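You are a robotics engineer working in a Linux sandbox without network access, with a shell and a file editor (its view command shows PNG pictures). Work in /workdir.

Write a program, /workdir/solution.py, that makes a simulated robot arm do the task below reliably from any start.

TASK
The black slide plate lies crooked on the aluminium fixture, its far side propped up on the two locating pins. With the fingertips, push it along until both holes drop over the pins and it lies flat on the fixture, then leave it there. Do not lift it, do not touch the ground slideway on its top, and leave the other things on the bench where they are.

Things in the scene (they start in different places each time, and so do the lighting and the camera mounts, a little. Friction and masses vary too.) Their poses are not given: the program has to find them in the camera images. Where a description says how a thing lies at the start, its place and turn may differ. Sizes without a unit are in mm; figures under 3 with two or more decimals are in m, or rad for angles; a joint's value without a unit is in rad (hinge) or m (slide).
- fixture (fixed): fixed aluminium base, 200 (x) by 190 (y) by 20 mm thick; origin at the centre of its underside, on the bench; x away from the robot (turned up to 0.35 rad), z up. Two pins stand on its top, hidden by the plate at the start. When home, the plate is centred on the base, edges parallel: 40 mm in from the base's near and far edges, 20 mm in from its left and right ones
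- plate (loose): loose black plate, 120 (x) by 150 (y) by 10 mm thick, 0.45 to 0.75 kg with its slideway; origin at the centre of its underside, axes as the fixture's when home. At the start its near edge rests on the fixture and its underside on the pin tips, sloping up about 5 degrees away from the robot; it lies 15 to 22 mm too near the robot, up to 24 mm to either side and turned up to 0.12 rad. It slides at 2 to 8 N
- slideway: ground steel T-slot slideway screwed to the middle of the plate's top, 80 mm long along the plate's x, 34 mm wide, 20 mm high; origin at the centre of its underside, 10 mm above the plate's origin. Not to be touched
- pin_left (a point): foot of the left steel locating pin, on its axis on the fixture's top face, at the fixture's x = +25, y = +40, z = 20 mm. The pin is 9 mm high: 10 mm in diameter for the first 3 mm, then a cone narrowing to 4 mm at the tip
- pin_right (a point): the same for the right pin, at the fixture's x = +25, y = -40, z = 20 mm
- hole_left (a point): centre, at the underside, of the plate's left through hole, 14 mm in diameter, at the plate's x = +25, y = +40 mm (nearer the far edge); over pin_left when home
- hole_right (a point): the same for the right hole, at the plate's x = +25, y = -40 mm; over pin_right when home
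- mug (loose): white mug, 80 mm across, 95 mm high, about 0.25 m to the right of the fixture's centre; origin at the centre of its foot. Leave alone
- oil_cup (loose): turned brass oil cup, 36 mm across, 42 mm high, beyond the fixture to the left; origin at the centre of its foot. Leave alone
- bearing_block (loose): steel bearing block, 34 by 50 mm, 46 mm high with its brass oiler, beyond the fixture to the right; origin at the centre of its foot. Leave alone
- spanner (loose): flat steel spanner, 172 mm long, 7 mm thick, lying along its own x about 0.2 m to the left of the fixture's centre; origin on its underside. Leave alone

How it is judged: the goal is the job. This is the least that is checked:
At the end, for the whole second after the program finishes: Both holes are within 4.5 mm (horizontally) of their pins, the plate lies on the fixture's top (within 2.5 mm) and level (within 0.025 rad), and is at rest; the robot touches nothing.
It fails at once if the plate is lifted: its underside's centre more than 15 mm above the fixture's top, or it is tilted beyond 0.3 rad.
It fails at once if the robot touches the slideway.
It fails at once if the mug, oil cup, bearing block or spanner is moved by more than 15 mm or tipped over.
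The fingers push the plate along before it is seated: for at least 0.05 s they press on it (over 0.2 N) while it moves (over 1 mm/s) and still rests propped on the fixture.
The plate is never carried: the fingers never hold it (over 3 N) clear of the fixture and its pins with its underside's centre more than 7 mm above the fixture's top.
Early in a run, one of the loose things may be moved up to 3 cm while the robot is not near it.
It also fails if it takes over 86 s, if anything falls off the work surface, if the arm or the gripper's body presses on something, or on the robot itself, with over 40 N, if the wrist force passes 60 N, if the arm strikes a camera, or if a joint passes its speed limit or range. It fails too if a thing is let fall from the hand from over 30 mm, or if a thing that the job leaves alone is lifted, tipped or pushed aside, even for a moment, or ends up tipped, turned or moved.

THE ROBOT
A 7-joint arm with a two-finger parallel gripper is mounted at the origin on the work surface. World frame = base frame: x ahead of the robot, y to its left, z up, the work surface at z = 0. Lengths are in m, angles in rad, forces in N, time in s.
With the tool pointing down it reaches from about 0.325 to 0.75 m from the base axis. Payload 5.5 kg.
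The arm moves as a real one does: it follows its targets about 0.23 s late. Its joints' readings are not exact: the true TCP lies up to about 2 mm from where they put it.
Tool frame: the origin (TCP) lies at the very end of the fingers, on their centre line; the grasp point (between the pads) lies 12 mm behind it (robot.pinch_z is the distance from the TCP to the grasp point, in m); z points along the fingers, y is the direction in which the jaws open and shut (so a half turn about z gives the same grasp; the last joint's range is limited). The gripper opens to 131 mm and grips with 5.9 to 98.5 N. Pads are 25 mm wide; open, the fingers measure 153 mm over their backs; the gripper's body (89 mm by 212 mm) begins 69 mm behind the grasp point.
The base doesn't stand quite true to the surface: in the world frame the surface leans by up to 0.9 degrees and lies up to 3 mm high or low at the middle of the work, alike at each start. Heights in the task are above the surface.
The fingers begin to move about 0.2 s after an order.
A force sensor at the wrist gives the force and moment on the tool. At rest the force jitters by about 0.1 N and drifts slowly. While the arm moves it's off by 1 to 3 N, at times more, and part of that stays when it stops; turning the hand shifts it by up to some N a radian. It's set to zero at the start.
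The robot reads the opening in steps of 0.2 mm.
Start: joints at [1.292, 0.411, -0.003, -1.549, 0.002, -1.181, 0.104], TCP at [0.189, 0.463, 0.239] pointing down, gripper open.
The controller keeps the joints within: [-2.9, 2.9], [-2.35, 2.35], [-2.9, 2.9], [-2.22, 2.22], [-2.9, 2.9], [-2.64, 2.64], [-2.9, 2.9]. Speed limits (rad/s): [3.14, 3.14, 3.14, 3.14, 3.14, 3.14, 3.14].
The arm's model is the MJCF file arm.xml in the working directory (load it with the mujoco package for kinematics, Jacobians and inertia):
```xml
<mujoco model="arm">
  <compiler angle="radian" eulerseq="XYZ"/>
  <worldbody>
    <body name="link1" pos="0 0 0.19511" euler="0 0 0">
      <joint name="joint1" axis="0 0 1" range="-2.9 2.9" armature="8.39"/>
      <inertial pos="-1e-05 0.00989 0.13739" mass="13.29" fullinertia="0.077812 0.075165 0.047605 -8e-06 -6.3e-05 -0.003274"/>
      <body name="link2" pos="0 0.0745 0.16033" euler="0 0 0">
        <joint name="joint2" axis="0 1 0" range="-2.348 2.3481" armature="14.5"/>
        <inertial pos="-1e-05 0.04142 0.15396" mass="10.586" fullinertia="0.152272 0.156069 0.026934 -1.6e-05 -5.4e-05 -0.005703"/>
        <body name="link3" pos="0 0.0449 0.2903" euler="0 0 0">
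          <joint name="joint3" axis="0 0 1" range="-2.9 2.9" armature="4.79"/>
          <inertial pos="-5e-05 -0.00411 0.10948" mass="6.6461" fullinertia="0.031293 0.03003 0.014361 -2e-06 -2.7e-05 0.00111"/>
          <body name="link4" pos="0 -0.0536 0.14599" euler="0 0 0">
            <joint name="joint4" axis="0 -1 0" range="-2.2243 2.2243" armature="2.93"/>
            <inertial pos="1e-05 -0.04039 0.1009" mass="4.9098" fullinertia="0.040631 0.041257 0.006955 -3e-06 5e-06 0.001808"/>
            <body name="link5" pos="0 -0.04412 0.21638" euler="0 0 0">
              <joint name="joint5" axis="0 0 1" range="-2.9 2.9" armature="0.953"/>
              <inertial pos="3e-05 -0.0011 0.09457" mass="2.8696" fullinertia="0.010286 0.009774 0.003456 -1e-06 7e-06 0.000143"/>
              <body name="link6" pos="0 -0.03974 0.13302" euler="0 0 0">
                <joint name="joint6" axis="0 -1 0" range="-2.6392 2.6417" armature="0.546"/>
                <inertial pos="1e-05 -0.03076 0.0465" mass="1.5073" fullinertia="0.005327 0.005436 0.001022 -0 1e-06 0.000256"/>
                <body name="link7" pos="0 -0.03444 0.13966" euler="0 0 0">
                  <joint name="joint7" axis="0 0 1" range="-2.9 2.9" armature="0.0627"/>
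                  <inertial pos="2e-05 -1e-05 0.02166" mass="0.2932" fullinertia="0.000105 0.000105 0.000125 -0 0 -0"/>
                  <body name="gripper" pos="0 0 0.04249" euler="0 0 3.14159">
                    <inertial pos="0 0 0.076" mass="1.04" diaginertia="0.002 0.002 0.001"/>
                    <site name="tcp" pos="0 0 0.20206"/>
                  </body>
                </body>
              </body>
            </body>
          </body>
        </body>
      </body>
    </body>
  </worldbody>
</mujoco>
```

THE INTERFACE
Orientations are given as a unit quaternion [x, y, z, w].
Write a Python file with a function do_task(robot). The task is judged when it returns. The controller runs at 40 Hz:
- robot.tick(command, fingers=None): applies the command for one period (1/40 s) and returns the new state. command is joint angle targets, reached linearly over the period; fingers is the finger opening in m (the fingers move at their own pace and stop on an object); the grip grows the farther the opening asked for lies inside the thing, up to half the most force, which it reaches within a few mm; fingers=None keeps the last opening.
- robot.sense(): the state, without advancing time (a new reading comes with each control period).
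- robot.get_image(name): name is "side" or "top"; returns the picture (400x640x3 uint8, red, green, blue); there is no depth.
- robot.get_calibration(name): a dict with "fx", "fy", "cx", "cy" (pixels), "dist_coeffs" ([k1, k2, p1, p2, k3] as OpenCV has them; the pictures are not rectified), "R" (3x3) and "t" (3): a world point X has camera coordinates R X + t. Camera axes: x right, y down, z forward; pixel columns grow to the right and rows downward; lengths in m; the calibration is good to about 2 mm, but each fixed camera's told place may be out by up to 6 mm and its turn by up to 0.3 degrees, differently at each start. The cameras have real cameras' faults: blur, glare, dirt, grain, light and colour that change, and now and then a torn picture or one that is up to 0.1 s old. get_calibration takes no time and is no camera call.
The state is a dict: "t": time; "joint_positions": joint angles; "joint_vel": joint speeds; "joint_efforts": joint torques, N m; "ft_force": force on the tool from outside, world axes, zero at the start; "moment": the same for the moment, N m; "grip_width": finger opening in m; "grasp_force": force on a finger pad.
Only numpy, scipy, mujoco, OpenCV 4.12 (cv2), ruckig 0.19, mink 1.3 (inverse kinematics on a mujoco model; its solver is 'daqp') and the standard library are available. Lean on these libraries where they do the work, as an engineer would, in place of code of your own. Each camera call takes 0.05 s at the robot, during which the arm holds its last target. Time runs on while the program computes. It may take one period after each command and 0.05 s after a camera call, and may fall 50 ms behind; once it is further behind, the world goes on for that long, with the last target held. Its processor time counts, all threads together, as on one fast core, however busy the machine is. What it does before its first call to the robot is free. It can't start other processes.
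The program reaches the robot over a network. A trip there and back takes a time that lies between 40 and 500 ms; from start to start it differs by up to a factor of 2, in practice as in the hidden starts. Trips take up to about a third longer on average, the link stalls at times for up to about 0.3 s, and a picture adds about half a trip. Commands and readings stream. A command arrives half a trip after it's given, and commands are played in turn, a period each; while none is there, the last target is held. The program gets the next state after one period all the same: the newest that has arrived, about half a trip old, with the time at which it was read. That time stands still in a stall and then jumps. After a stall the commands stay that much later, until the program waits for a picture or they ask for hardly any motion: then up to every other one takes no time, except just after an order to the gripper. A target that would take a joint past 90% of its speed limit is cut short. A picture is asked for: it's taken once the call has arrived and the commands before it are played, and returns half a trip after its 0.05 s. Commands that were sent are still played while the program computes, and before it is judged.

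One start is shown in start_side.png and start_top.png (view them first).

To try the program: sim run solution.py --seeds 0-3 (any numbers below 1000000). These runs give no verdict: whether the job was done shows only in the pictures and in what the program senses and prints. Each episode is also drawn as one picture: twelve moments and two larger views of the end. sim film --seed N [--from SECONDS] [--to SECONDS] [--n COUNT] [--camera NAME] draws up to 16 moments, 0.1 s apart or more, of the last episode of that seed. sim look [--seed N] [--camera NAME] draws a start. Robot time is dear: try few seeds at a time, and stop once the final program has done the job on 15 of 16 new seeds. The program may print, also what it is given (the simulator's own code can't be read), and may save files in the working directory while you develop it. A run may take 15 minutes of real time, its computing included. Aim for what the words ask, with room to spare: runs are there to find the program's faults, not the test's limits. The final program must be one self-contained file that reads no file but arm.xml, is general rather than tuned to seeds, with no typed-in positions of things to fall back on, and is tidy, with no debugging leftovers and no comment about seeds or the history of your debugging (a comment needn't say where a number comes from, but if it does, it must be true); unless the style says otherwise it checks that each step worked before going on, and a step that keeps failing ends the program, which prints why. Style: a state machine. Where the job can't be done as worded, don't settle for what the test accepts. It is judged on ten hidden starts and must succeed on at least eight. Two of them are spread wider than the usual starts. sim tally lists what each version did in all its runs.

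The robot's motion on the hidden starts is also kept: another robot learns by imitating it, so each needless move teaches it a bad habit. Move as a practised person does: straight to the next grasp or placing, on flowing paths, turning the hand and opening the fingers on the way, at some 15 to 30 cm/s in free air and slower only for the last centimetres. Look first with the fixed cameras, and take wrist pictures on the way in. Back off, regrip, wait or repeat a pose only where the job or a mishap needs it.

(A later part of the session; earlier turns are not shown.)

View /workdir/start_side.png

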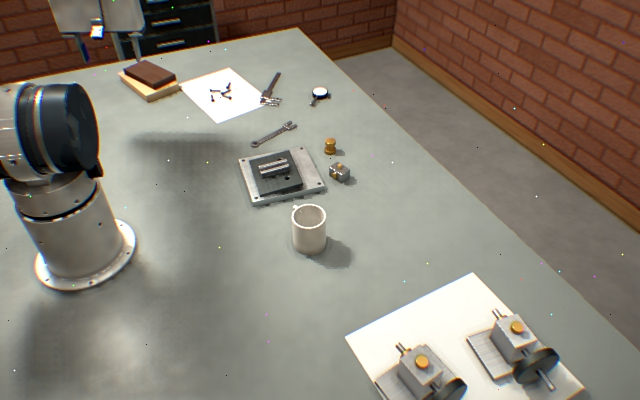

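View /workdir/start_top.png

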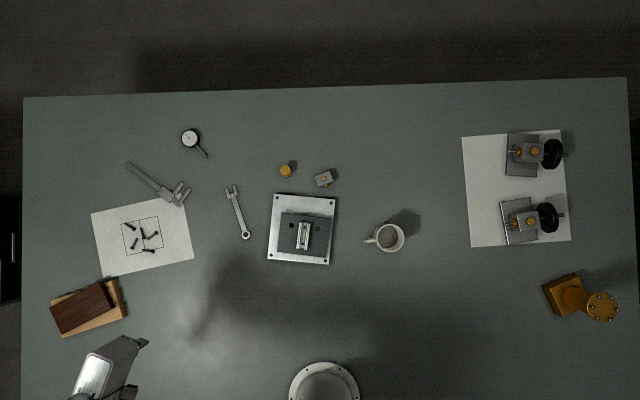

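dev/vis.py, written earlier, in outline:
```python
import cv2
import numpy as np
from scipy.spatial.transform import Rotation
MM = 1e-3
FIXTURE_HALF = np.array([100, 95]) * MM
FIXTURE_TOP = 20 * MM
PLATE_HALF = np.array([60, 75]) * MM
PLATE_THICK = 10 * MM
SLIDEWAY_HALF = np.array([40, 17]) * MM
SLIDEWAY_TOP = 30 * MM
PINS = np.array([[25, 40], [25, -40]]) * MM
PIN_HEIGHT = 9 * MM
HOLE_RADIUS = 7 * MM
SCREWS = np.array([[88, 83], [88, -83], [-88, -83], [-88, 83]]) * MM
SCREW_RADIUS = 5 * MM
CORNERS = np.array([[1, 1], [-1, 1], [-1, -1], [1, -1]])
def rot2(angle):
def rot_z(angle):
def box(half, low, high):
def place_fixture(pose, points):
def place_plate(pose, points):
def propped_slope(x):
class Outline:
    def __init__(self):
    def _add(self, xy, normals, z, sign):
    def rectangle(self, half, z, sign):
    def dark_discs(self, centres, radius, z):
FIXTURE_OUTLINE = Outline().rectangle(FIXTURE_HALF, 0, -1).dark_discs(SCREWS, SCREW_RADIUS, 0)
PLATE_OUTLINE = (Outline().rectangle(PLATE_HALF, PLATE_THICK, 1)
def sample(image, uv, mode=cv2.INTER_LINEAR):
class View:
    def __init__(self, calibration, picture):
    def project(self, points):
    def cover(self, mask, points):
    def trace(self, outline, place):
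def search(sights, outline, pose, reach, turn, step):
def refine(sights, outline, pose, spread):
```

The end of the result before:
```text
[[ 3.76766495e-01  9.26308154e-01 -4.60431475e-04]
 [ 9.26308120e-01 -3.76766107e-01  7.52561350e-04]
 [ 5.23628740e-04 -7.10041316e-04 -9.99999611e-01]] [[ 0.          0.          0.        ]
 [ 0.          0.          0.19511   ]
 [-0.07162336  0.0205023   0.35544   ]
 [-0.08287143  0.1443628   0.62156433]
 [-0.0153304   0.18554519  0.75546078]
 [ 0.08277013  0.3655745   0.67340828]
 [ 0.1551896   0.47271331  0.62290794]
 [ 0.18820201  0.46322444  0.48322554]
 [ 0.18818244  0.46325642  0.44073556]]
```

```bash
cd /workdir; sim run dev/probe.py --seeds 0; ls pics
```

```text
seed 0: ran (46.35 s, 0.07 s of it while the program computed)
  peaks (forces smoothed over 0.04 s; joint_speed as a share of its limit): {'wrist_N': 35.88, 'joint_speed': 0.53}
  printed:
    [0.1873 0.4627 0.235  1.1848]
    0.0 [ 0.6173 -0.0145 -0.3404] 0.875 [-0.0163  0.0204  0.0484  0.087 ] 0.6666666666666666
    4.05 [ 0.6173 -0.0144 -0.3408] 0.890625 [-0.0161  0.0203  0.0527  0.087 ] 0.7222222222222222
    6.7917 [ 0.6173 -0.0144 -0.3409] 0.890625 [-0.0162  0.0203  0.0523  0.087 ] 0.7222222222222222
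    touch [ 0.6927 -0.0414  0.0198 -0.3415] [-0.7768  0.6256  4.033 ]
      held [ 0.6927 -0.0411  0.0175 -0.3409] [ 0.6927 -0.0415  0.0196 -0.3425] [-4.6416  3.0128 16.1544]
    touch [ 0.457   0.0426 -0.0018 -0.3411] [-0.8191  1.6309  4.2956]
      held [ 0.457   0.0424 -0.0037 -0.3409] [ 0.4571  0.0425 -0.002  -0.3424] [-5.5723  5.9303 33.9103]
    44.0333 [ 0.6174 -0.0146 -0.3402] 1.0 [ 0.0027 -0.0008 -0.0079  0.087 ] 0.8148148148148148
seed 0 drawn, picture: /workdir/pics/film_3_0.png
1 run
film_3_0.png
look_1.png
look_10.png
look_11.png
look_12.png
look_2.png
look_3.png
look_4.png
look_5.png
look_6.png
look_7.png
look_8.png
look_9.png
```

View /workdir/pics/film_3_0.png

```bash
cd /workdir; python -c "import matplotlib" ; cat > dev/plot.py <<'E'
import numpy as np,cv2
def plot(series,w=800,h=260,title=''):
    im=np.full((h,w,3),255,'u1');C=[(0,0,220),(0,150,0),(220,0,0),(0,0,0),(200,0,200),(0,160,200)]
    X=np.concatenate([s[0] for s in series]);Y=np.concatenate([s[1] for s in series]);x0,x1,y0,y1=X.min(),X.max(),Y.min(),Y.max()+1e-9
    P=lambda x,y:np.c_[45+(np.array(x)-x0)/(x1-x0)*(w-55),h-20-(np.array(y)-y0)/(y1-y0)*(h-40)].astype('i4')
    def T(a,b):
        st=10**np.floor(np.log10((b-a)/4));st*=[1,2,5,10][np.searchsorted([2,4,8],(b-a)/4/st)]
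        return np.arange(np.ceil(a/st)*st,b,st)
    for y in T(y0,y1): p=P([x0,x1],[y,y]);cv2.line(im,p[0],p[1],(220,)*3);cv2.putText(im,f'{y:.4g}' if abs(y)>1e-9 else '0',(0,p[0,1]+4),0,.4,(0,0,0))
    for x in T(x0,x1): p=P([x,x],[y0,y1]);cv2.line(im,p[0],p[1],(220,)*3);cv2.putText(im,f'{x:.4g}',(p[0,0]-10,h-5),0,.4,(0,0,0))
    for s,c in zip(series,C): cv2.polylines(im,[P(*s)],False,c,1,cv2.LINE_AA)
    cv2.putText(im,title,(50,14),0,.45,(0,0,0));return im
E
cat > dev/a1.py <<'E'
import sys,pickle;sys.path.insert(0,'dev')
from plot import *; from vis import *
d=pickle.load(open(sys.argv[1],'rb'));L=d['log'];R=rot_z(d['f'][2]);o=np.r_[d['f'][:2],.02]
t=np.array([l[2]['t'] for l in L]);F=np.array([l[2]['ft_force'] for l in L])@R;M=np.array([l[2]['moment'] for l in L])@R
T=(np.array([l[0][:3] for l in L])-o)@R*1e3;X=(np.array([l[1][:3] for l in L])-o)@R*1e3
rows=[np.hstack([plot([(t,F[:,i].clip(-8,8)) for i in range(3)],1600,title='F')])]
for n,a,b in d['marks']:
    a-=30;s=slice(a,b);k={'touch':2,'side':1,'fwd':0}[n]
    if n=='touch': s=slice(a+30,b)
    rows.append(np.hstack([plot([(t[s],F[s,i]) for i in range(3)]+[(t[s],M[s,2]*20)],title=n),plot([(t[s],T[s,k]),(t[s],X[s,k])],400),plot([(t[s],(X-T)[s,i].clip(-2,2)) for i in range(3)],400)]))
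cv2.imwrite('dev/z.png',np.vstack(rows))
P=d['pics']
ti=[np.vstack([cv2.resize(p[1][120:280,230:390],None,fx=2.5,fy=2.5,interpolation=2),cv2.resize(p[2][70:230,230:390],None,fx=2.5,fy=2.5,interpolation=2)]) for p in P[3:]]
ti+=[ti[0]*0]
cv2.imwrite('dev/z2.png',np.vstack([np.hstack(ti[:4]),np.hstack(ti[4:8])])[...,::-1])
E
python dev/a1.py dev/p0.pkl
```

View /workdir/dev/z.png

View /workdir/dev/z2.png

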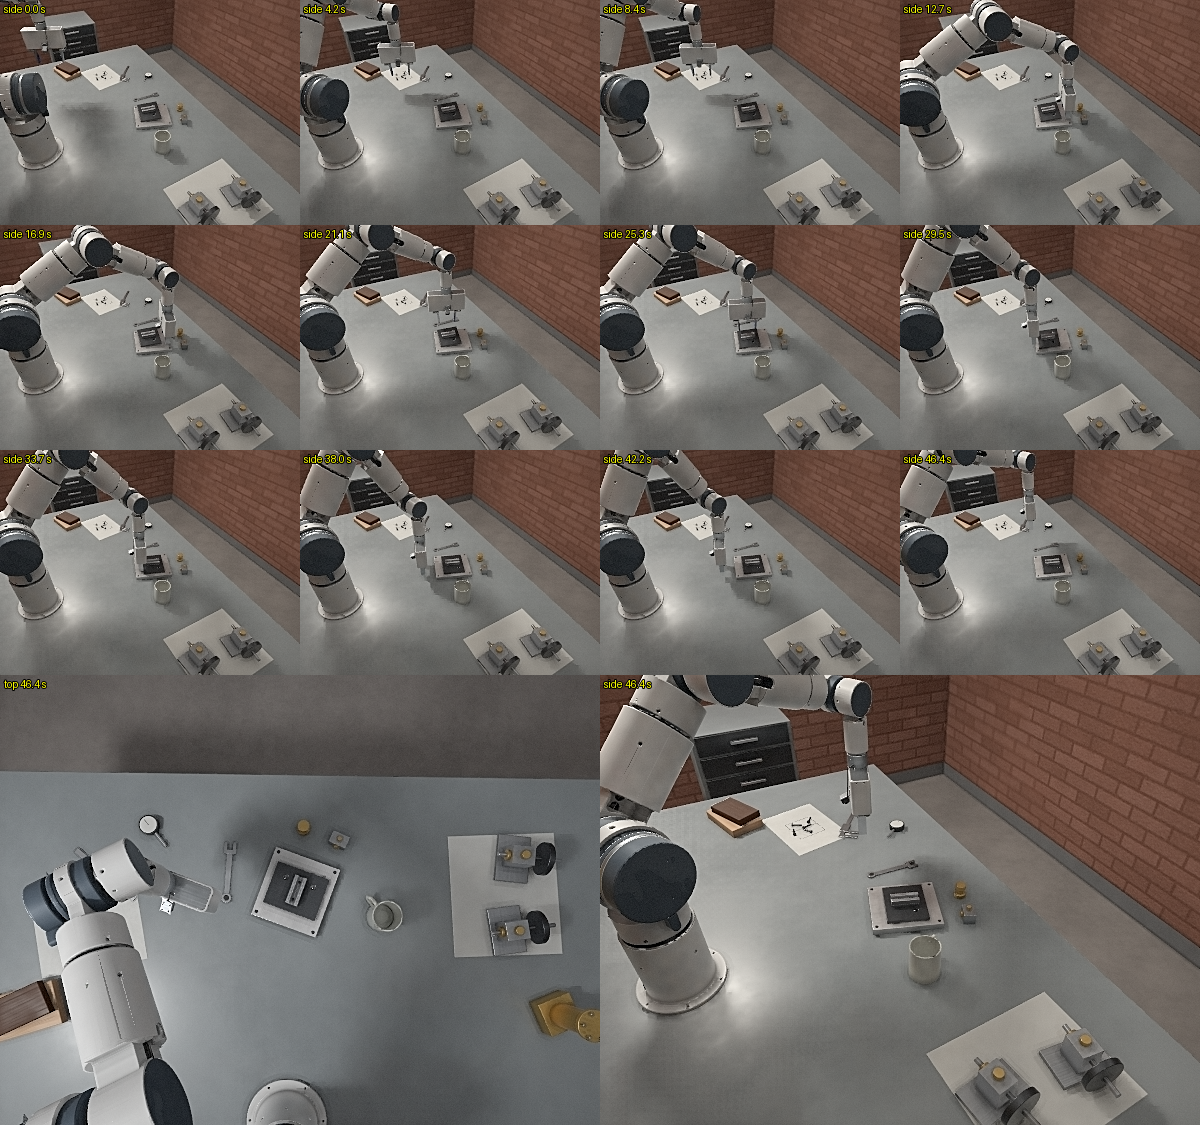

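```text
Traceback (most recent call last):
  File "<string>", line 1, in <module>
    import matplotlib
ModuleNotFoundError: No module named 'matplotlib'
```

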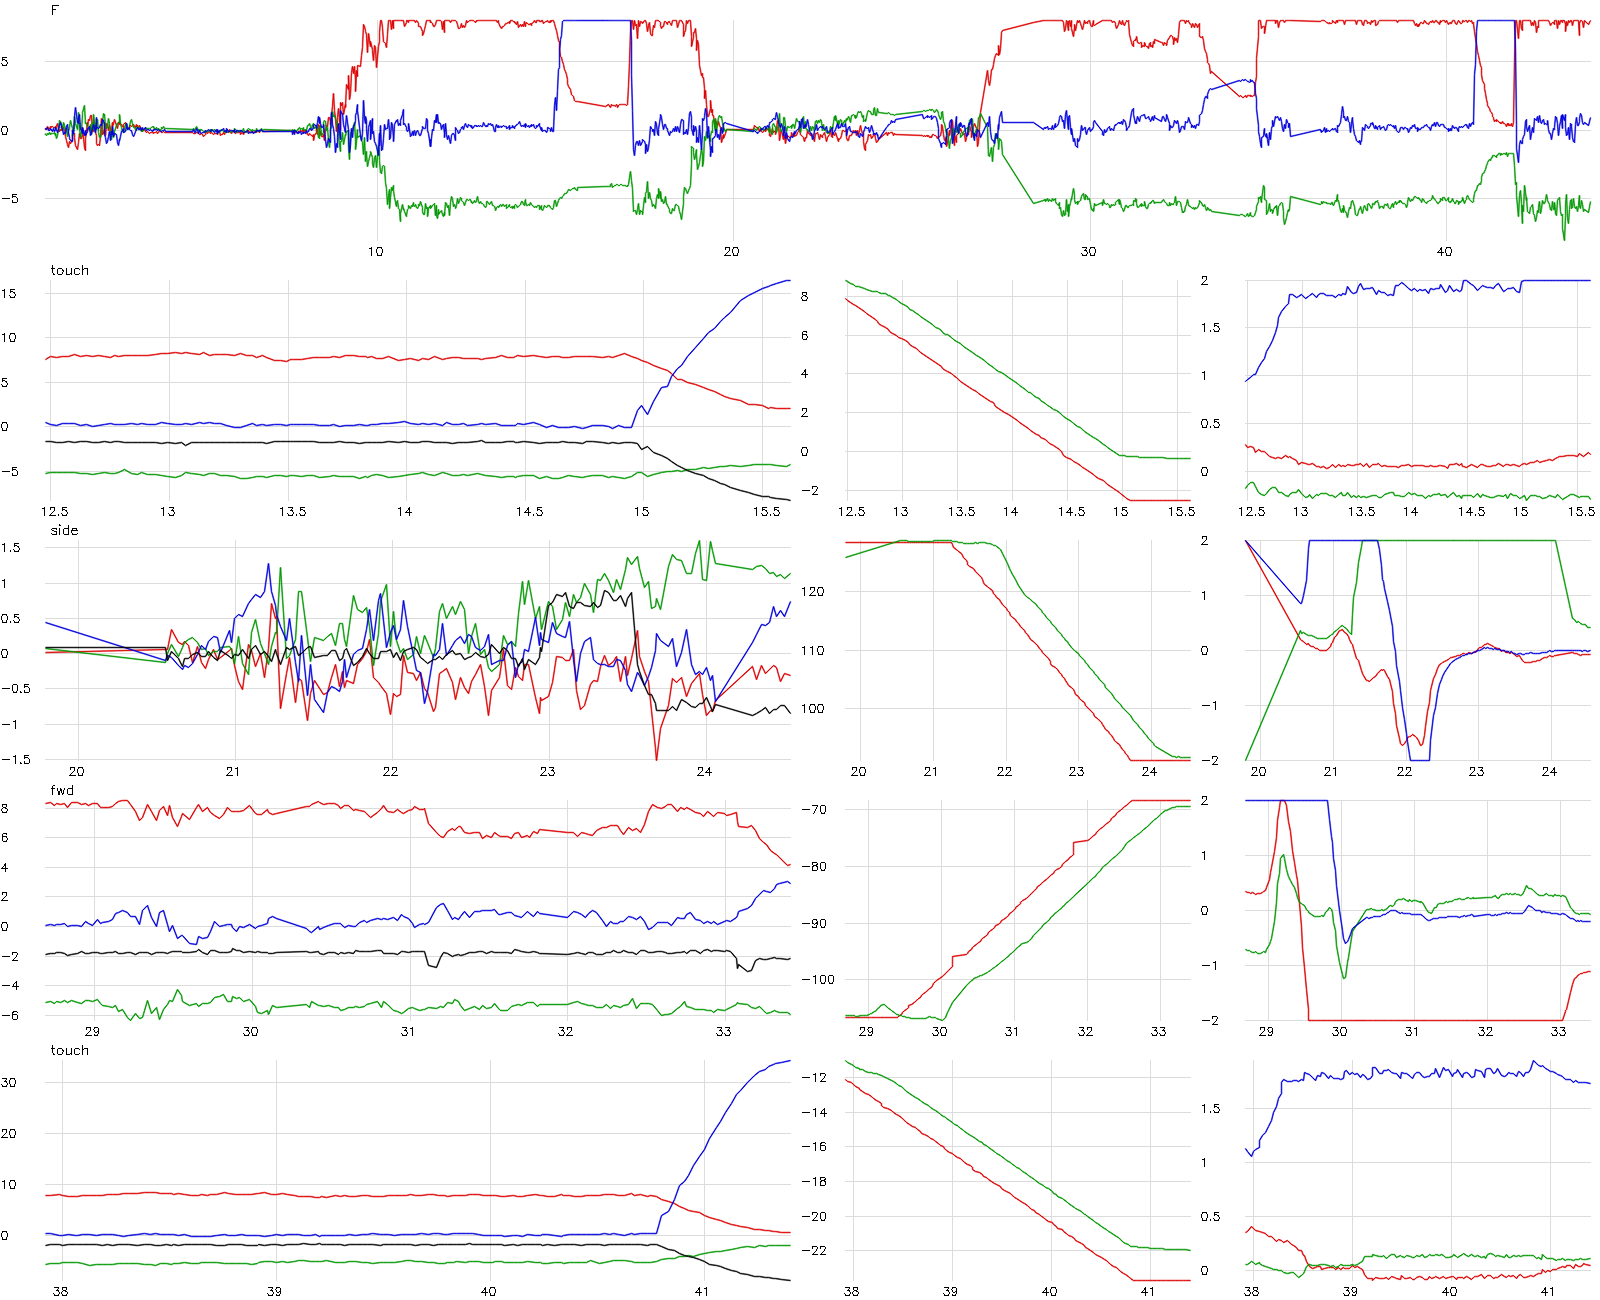

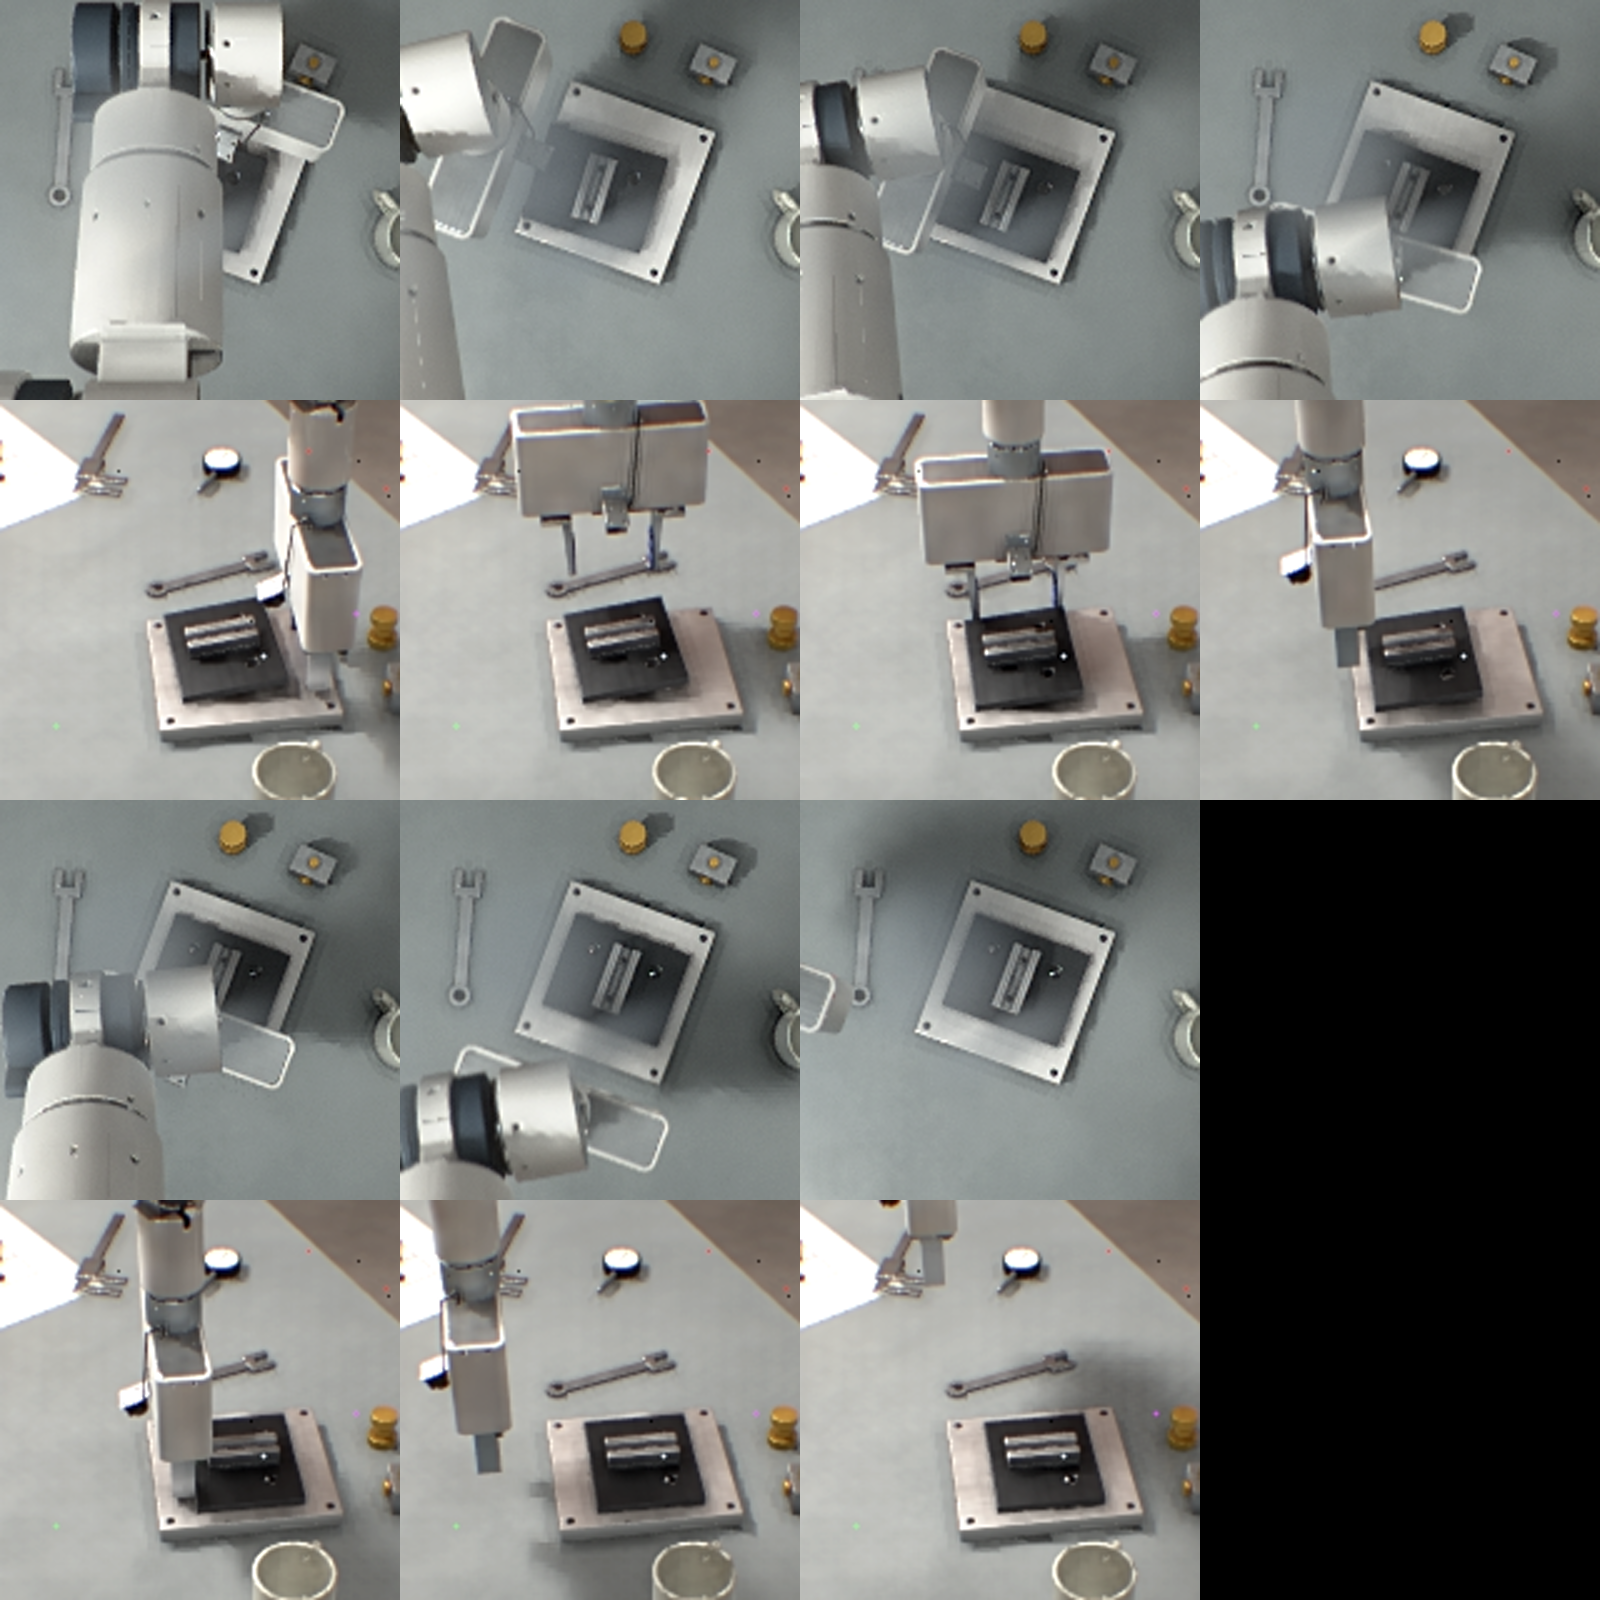

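```bash
cd /workdir; cat > dev/a2.py <<'E'
import sys,pickle;sys.path.insert(0,'dev')
from plot import *; from vis import *
d=pickle.load(open(sys.argv[1],'rb'));L=d['log'];R=rot_z(d['f'][2]);o=np.r_[d['f'][:2],.02]
t=np.array([l[2]['t'] for l in L]);F=np.array([l[2]['ft_force'] for l in L])@R;M=np.array([l[2]['moment'] for l in L])@R
T=(np.array([l[0][:3] for l in L])-o)@R*1e3;X=(np.array([l[1][:3] for l in L])-o)@R*1e3
rows=[np.hstack([plot([(t,M[:,i].clip(-1,1)) for i in range(3)],1600,title='M')])]
for n,a,b in d['marks'][1:3]:
    a-=30;s=slice(a,b);k={'touch':2,'side':1,'fwd':0}[n]
    rows.append(np.hstack([plot([(t[s],(M[s,i]-M[a+50,i]).clip(-.5,.5)) for i in range(3)],h=400,title=n),plot([(X[s,k],X[s,2].clip(0,15)),(T[s,k],T[s,2].clip(0,15))],h=400)]))
cv2.imwrite('dev/z.png',np.vstack(rows))
print([round(l[2]['grip_width'],4) for l in L[::60]])
E
python dev/a2.py dev/p0.pkl
```

View /workdir/dev/z.png

```text
[0.1311, 0.1, 0.1, 0.1, 0.1, 0.1, 0.1, 0.1, 0.1, 0.1, 0.1, 0.09, 0.09, 0.09, 0.09, 0.09, 0.09, 0.09, 0.09, 0.09, 0.09, 0.09, 0.09, 0.09, 0.09]
```

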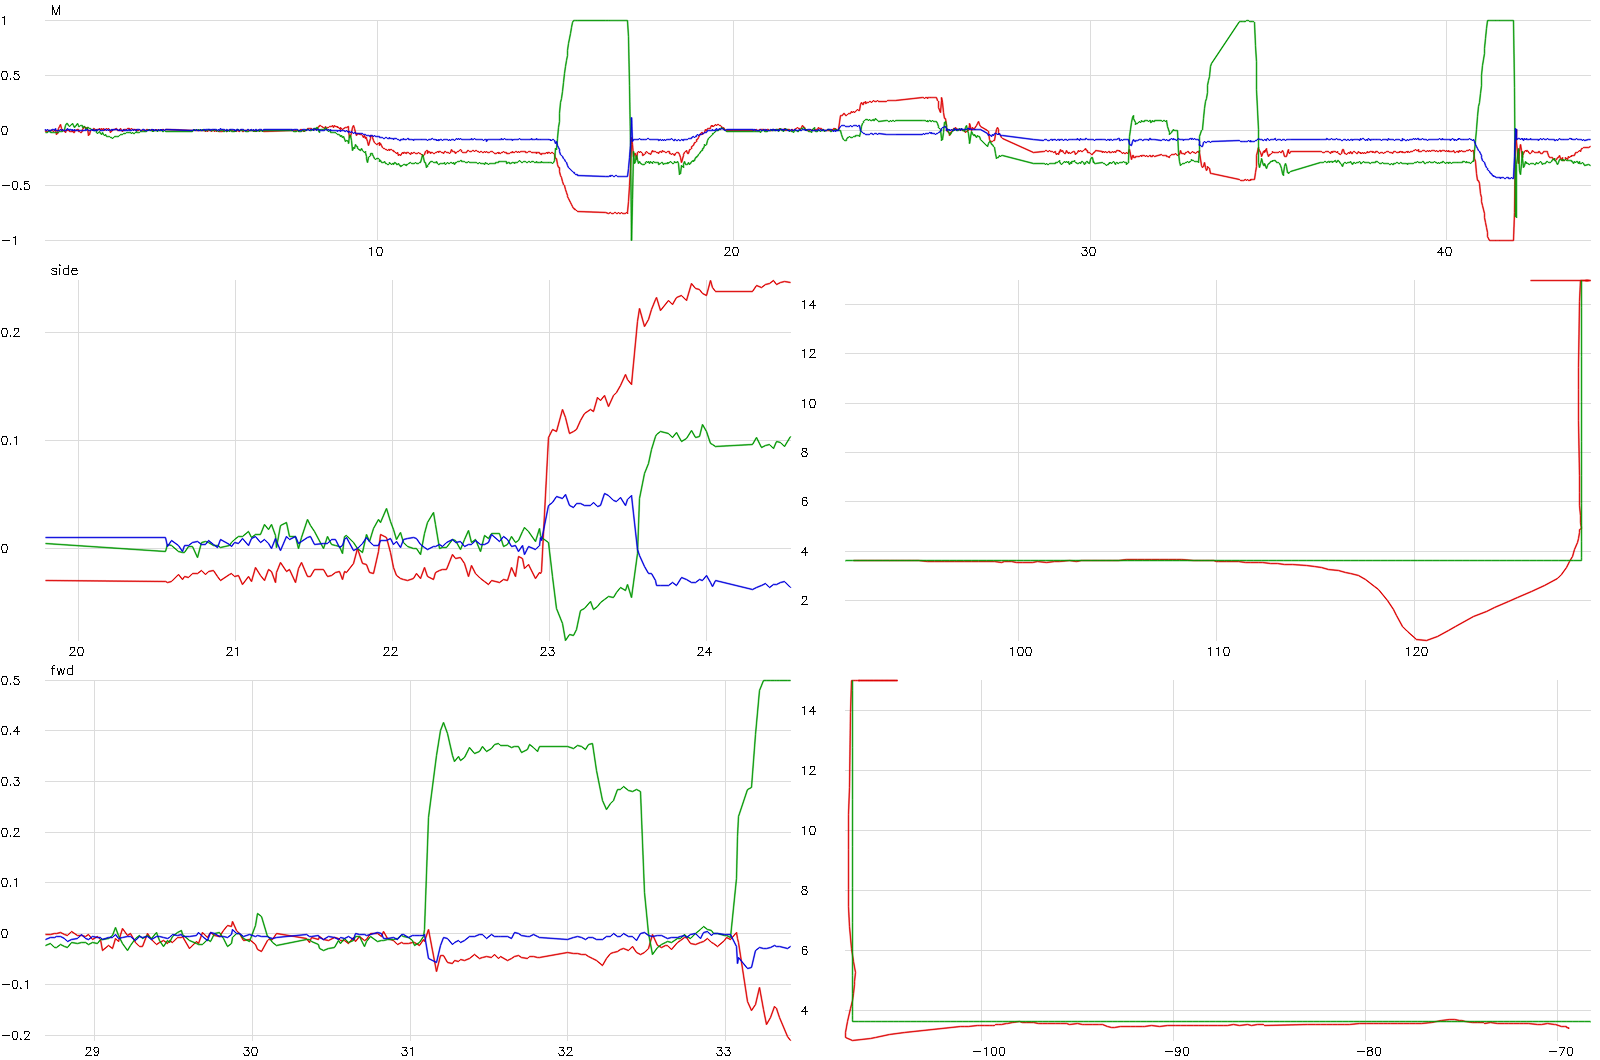

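```bash
cd /workdir; cat > dev/a3.py <<'E'
import sys,pickle;sys.path.insert(0,'dev')
from plot import *; from vis import *
d=pickle.load(open('dev/p0.pkl','rb'));L=d['log']
t=np.array([l[2]['t'] for l in L]);T=np.array([l[0][:3] for l in L])*1e3;X=np.array([l[1][:3] for l in L])*1e3
rows=[]
for a,b in((20.4,23),(28.4,31),(8,13.5),(35.5,38.5)):
    s=(t>a)&(t<b);i=np.where(s)[0]
    rows.append(np.hstack([plot([(t[s],T[s,2]),(t[s],X[s,2])],700),plot([(t[s][1:],np.diff(X[s,2]))],450),plot([(i,t[s]-i/40)],450)]))
cv2.imwrite('dev/z.png',np.vstack(rows))
E
python dev/a3.py
cat dev/vis.py dev/arm.py > dev/va.py; cat > dev/a4.py <<'E'
import sys;sys.path.insert(0,'dev')
from va import *
np.set_printoptions(precision=3,suppress=True,linewidth=160)
class R:
    q=np.array([1.292, 0.411, -0.003, -1.549, 0.002, -1.181, 0.104])
    def sense(s): return {'joint_positions':s.q}
    def tick(s,q,o=None): s.q=q.copy(); return s.sense()
a=Arm(R())
for x in (.7,.5,.38,.36,.34,.32,.3):
    a.line([x,0.05,.024,0]);print(x,a.measured(),a.robot.q,a.data.site('tcp').xmat[[2,5,8]])
E
python dev/a4.py
```

View /workdir/dev/z.png

```text
0.7 [0.7   0.05  0.024 0.   ] [ 0.147  1.083 -0.003 -0.937  0.003 -1.121  0.145] [ 0.  0. -1.]
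0.5 [0.5   0.05  0.024 0.   ] [ 0.206  0.716 -0.003 -1.767  0.003 -0.658  0.202] [ 0. -0. -1.]
0.38 [0.38  0.05  0.024 0.   ] [ 0.271  0.562 -0.003 -2.143  0.004 -0.437  0.265] [ 0. -0. -1.]
0.36 [0.36  0.05  0.024 0.   ] [ 0.285  0.539 -0.003 -2.202  0.004 -0.4    0.279] [ 0. -0. -1.]
0.34 [0.34  0.05  0.024 0.   ] [ 0.351  0.541 -0.066 -2.224  0.092 -0.379  0.208] [-0.  0. -1.]
0.32 [0.32  0.05  0.024 0.   ] [ 0.443  0.56  -0.165 -2.224  0.242 -0.373  0.076] [-0.  0. -1.]
0.3 [0.3   0.05  0.024 0.   ] [ 0.529  0.585 -0.262 -2.224  0.401 -0.376 -0.066] [-0.  0. -1.]
```

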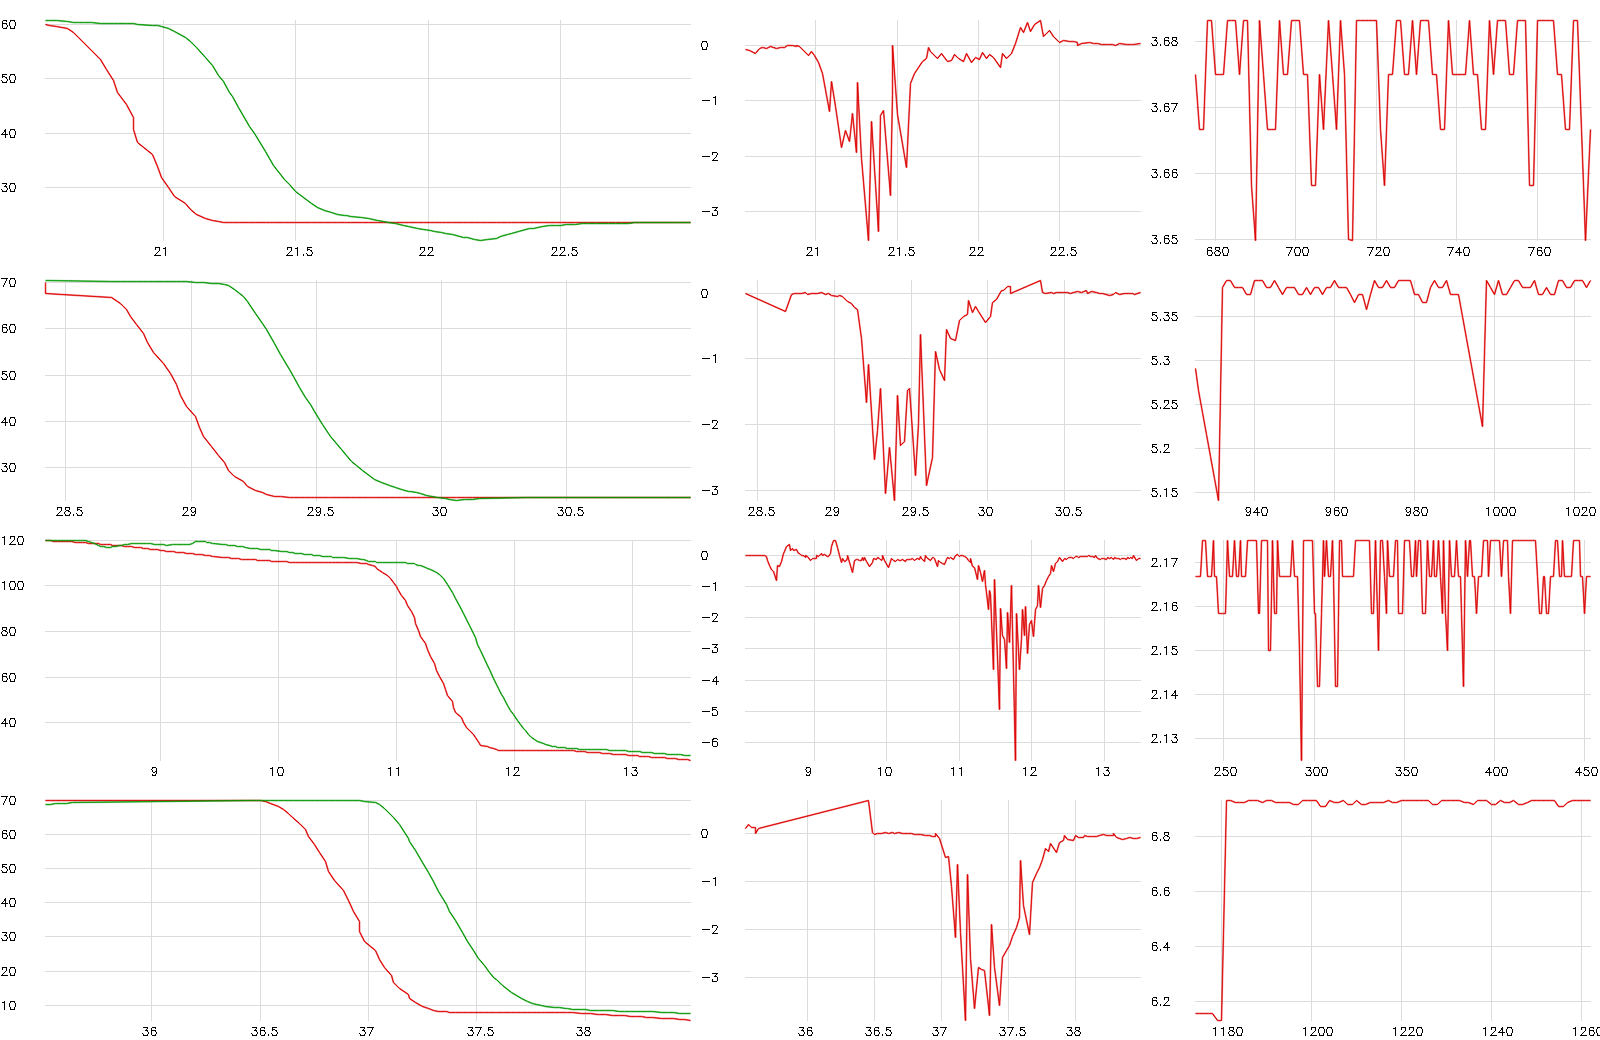

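```bash
cd /workdir; cat > dev/a5.py <<'E'
import sys,pickle;sys.path.insert(0,'dev')
from plot import *; from va import *
d=pickle.load(open('dev/p0.pkl','rb'));L=d['log']
class R:
    q=L[0][2]['joint_positions']
    def sense(s): return {'joint_positions':s.q}
    def tick(s,q,o=None): s.q=q.copy(); return s.sense()
a=Arm(R());Q=[]
for l in L: a.step(l[0]);Q.append(a.robot.q)
Q=np.array(Q)*1e3;t=np.array([l[2]['t'] for l in L]);M=np.array([l[2]['joint_positions'] for l in L])*1e3
rows=[]
for a,b in((20.6,25),(28.8,33.5)):
    s=(t>a)&(t<b)
    rows.append(np.hstack([plot([(t[s]+.45,Q[s,j]),(t[s],M[s,j])],400,400,f'j{j+1}') for j in (0,1,3,5)]))
cv2.imwrite('dev/z.png',np.vstack(rows))
E
python dev/a5.py
```

View /workdir/dev/z.png

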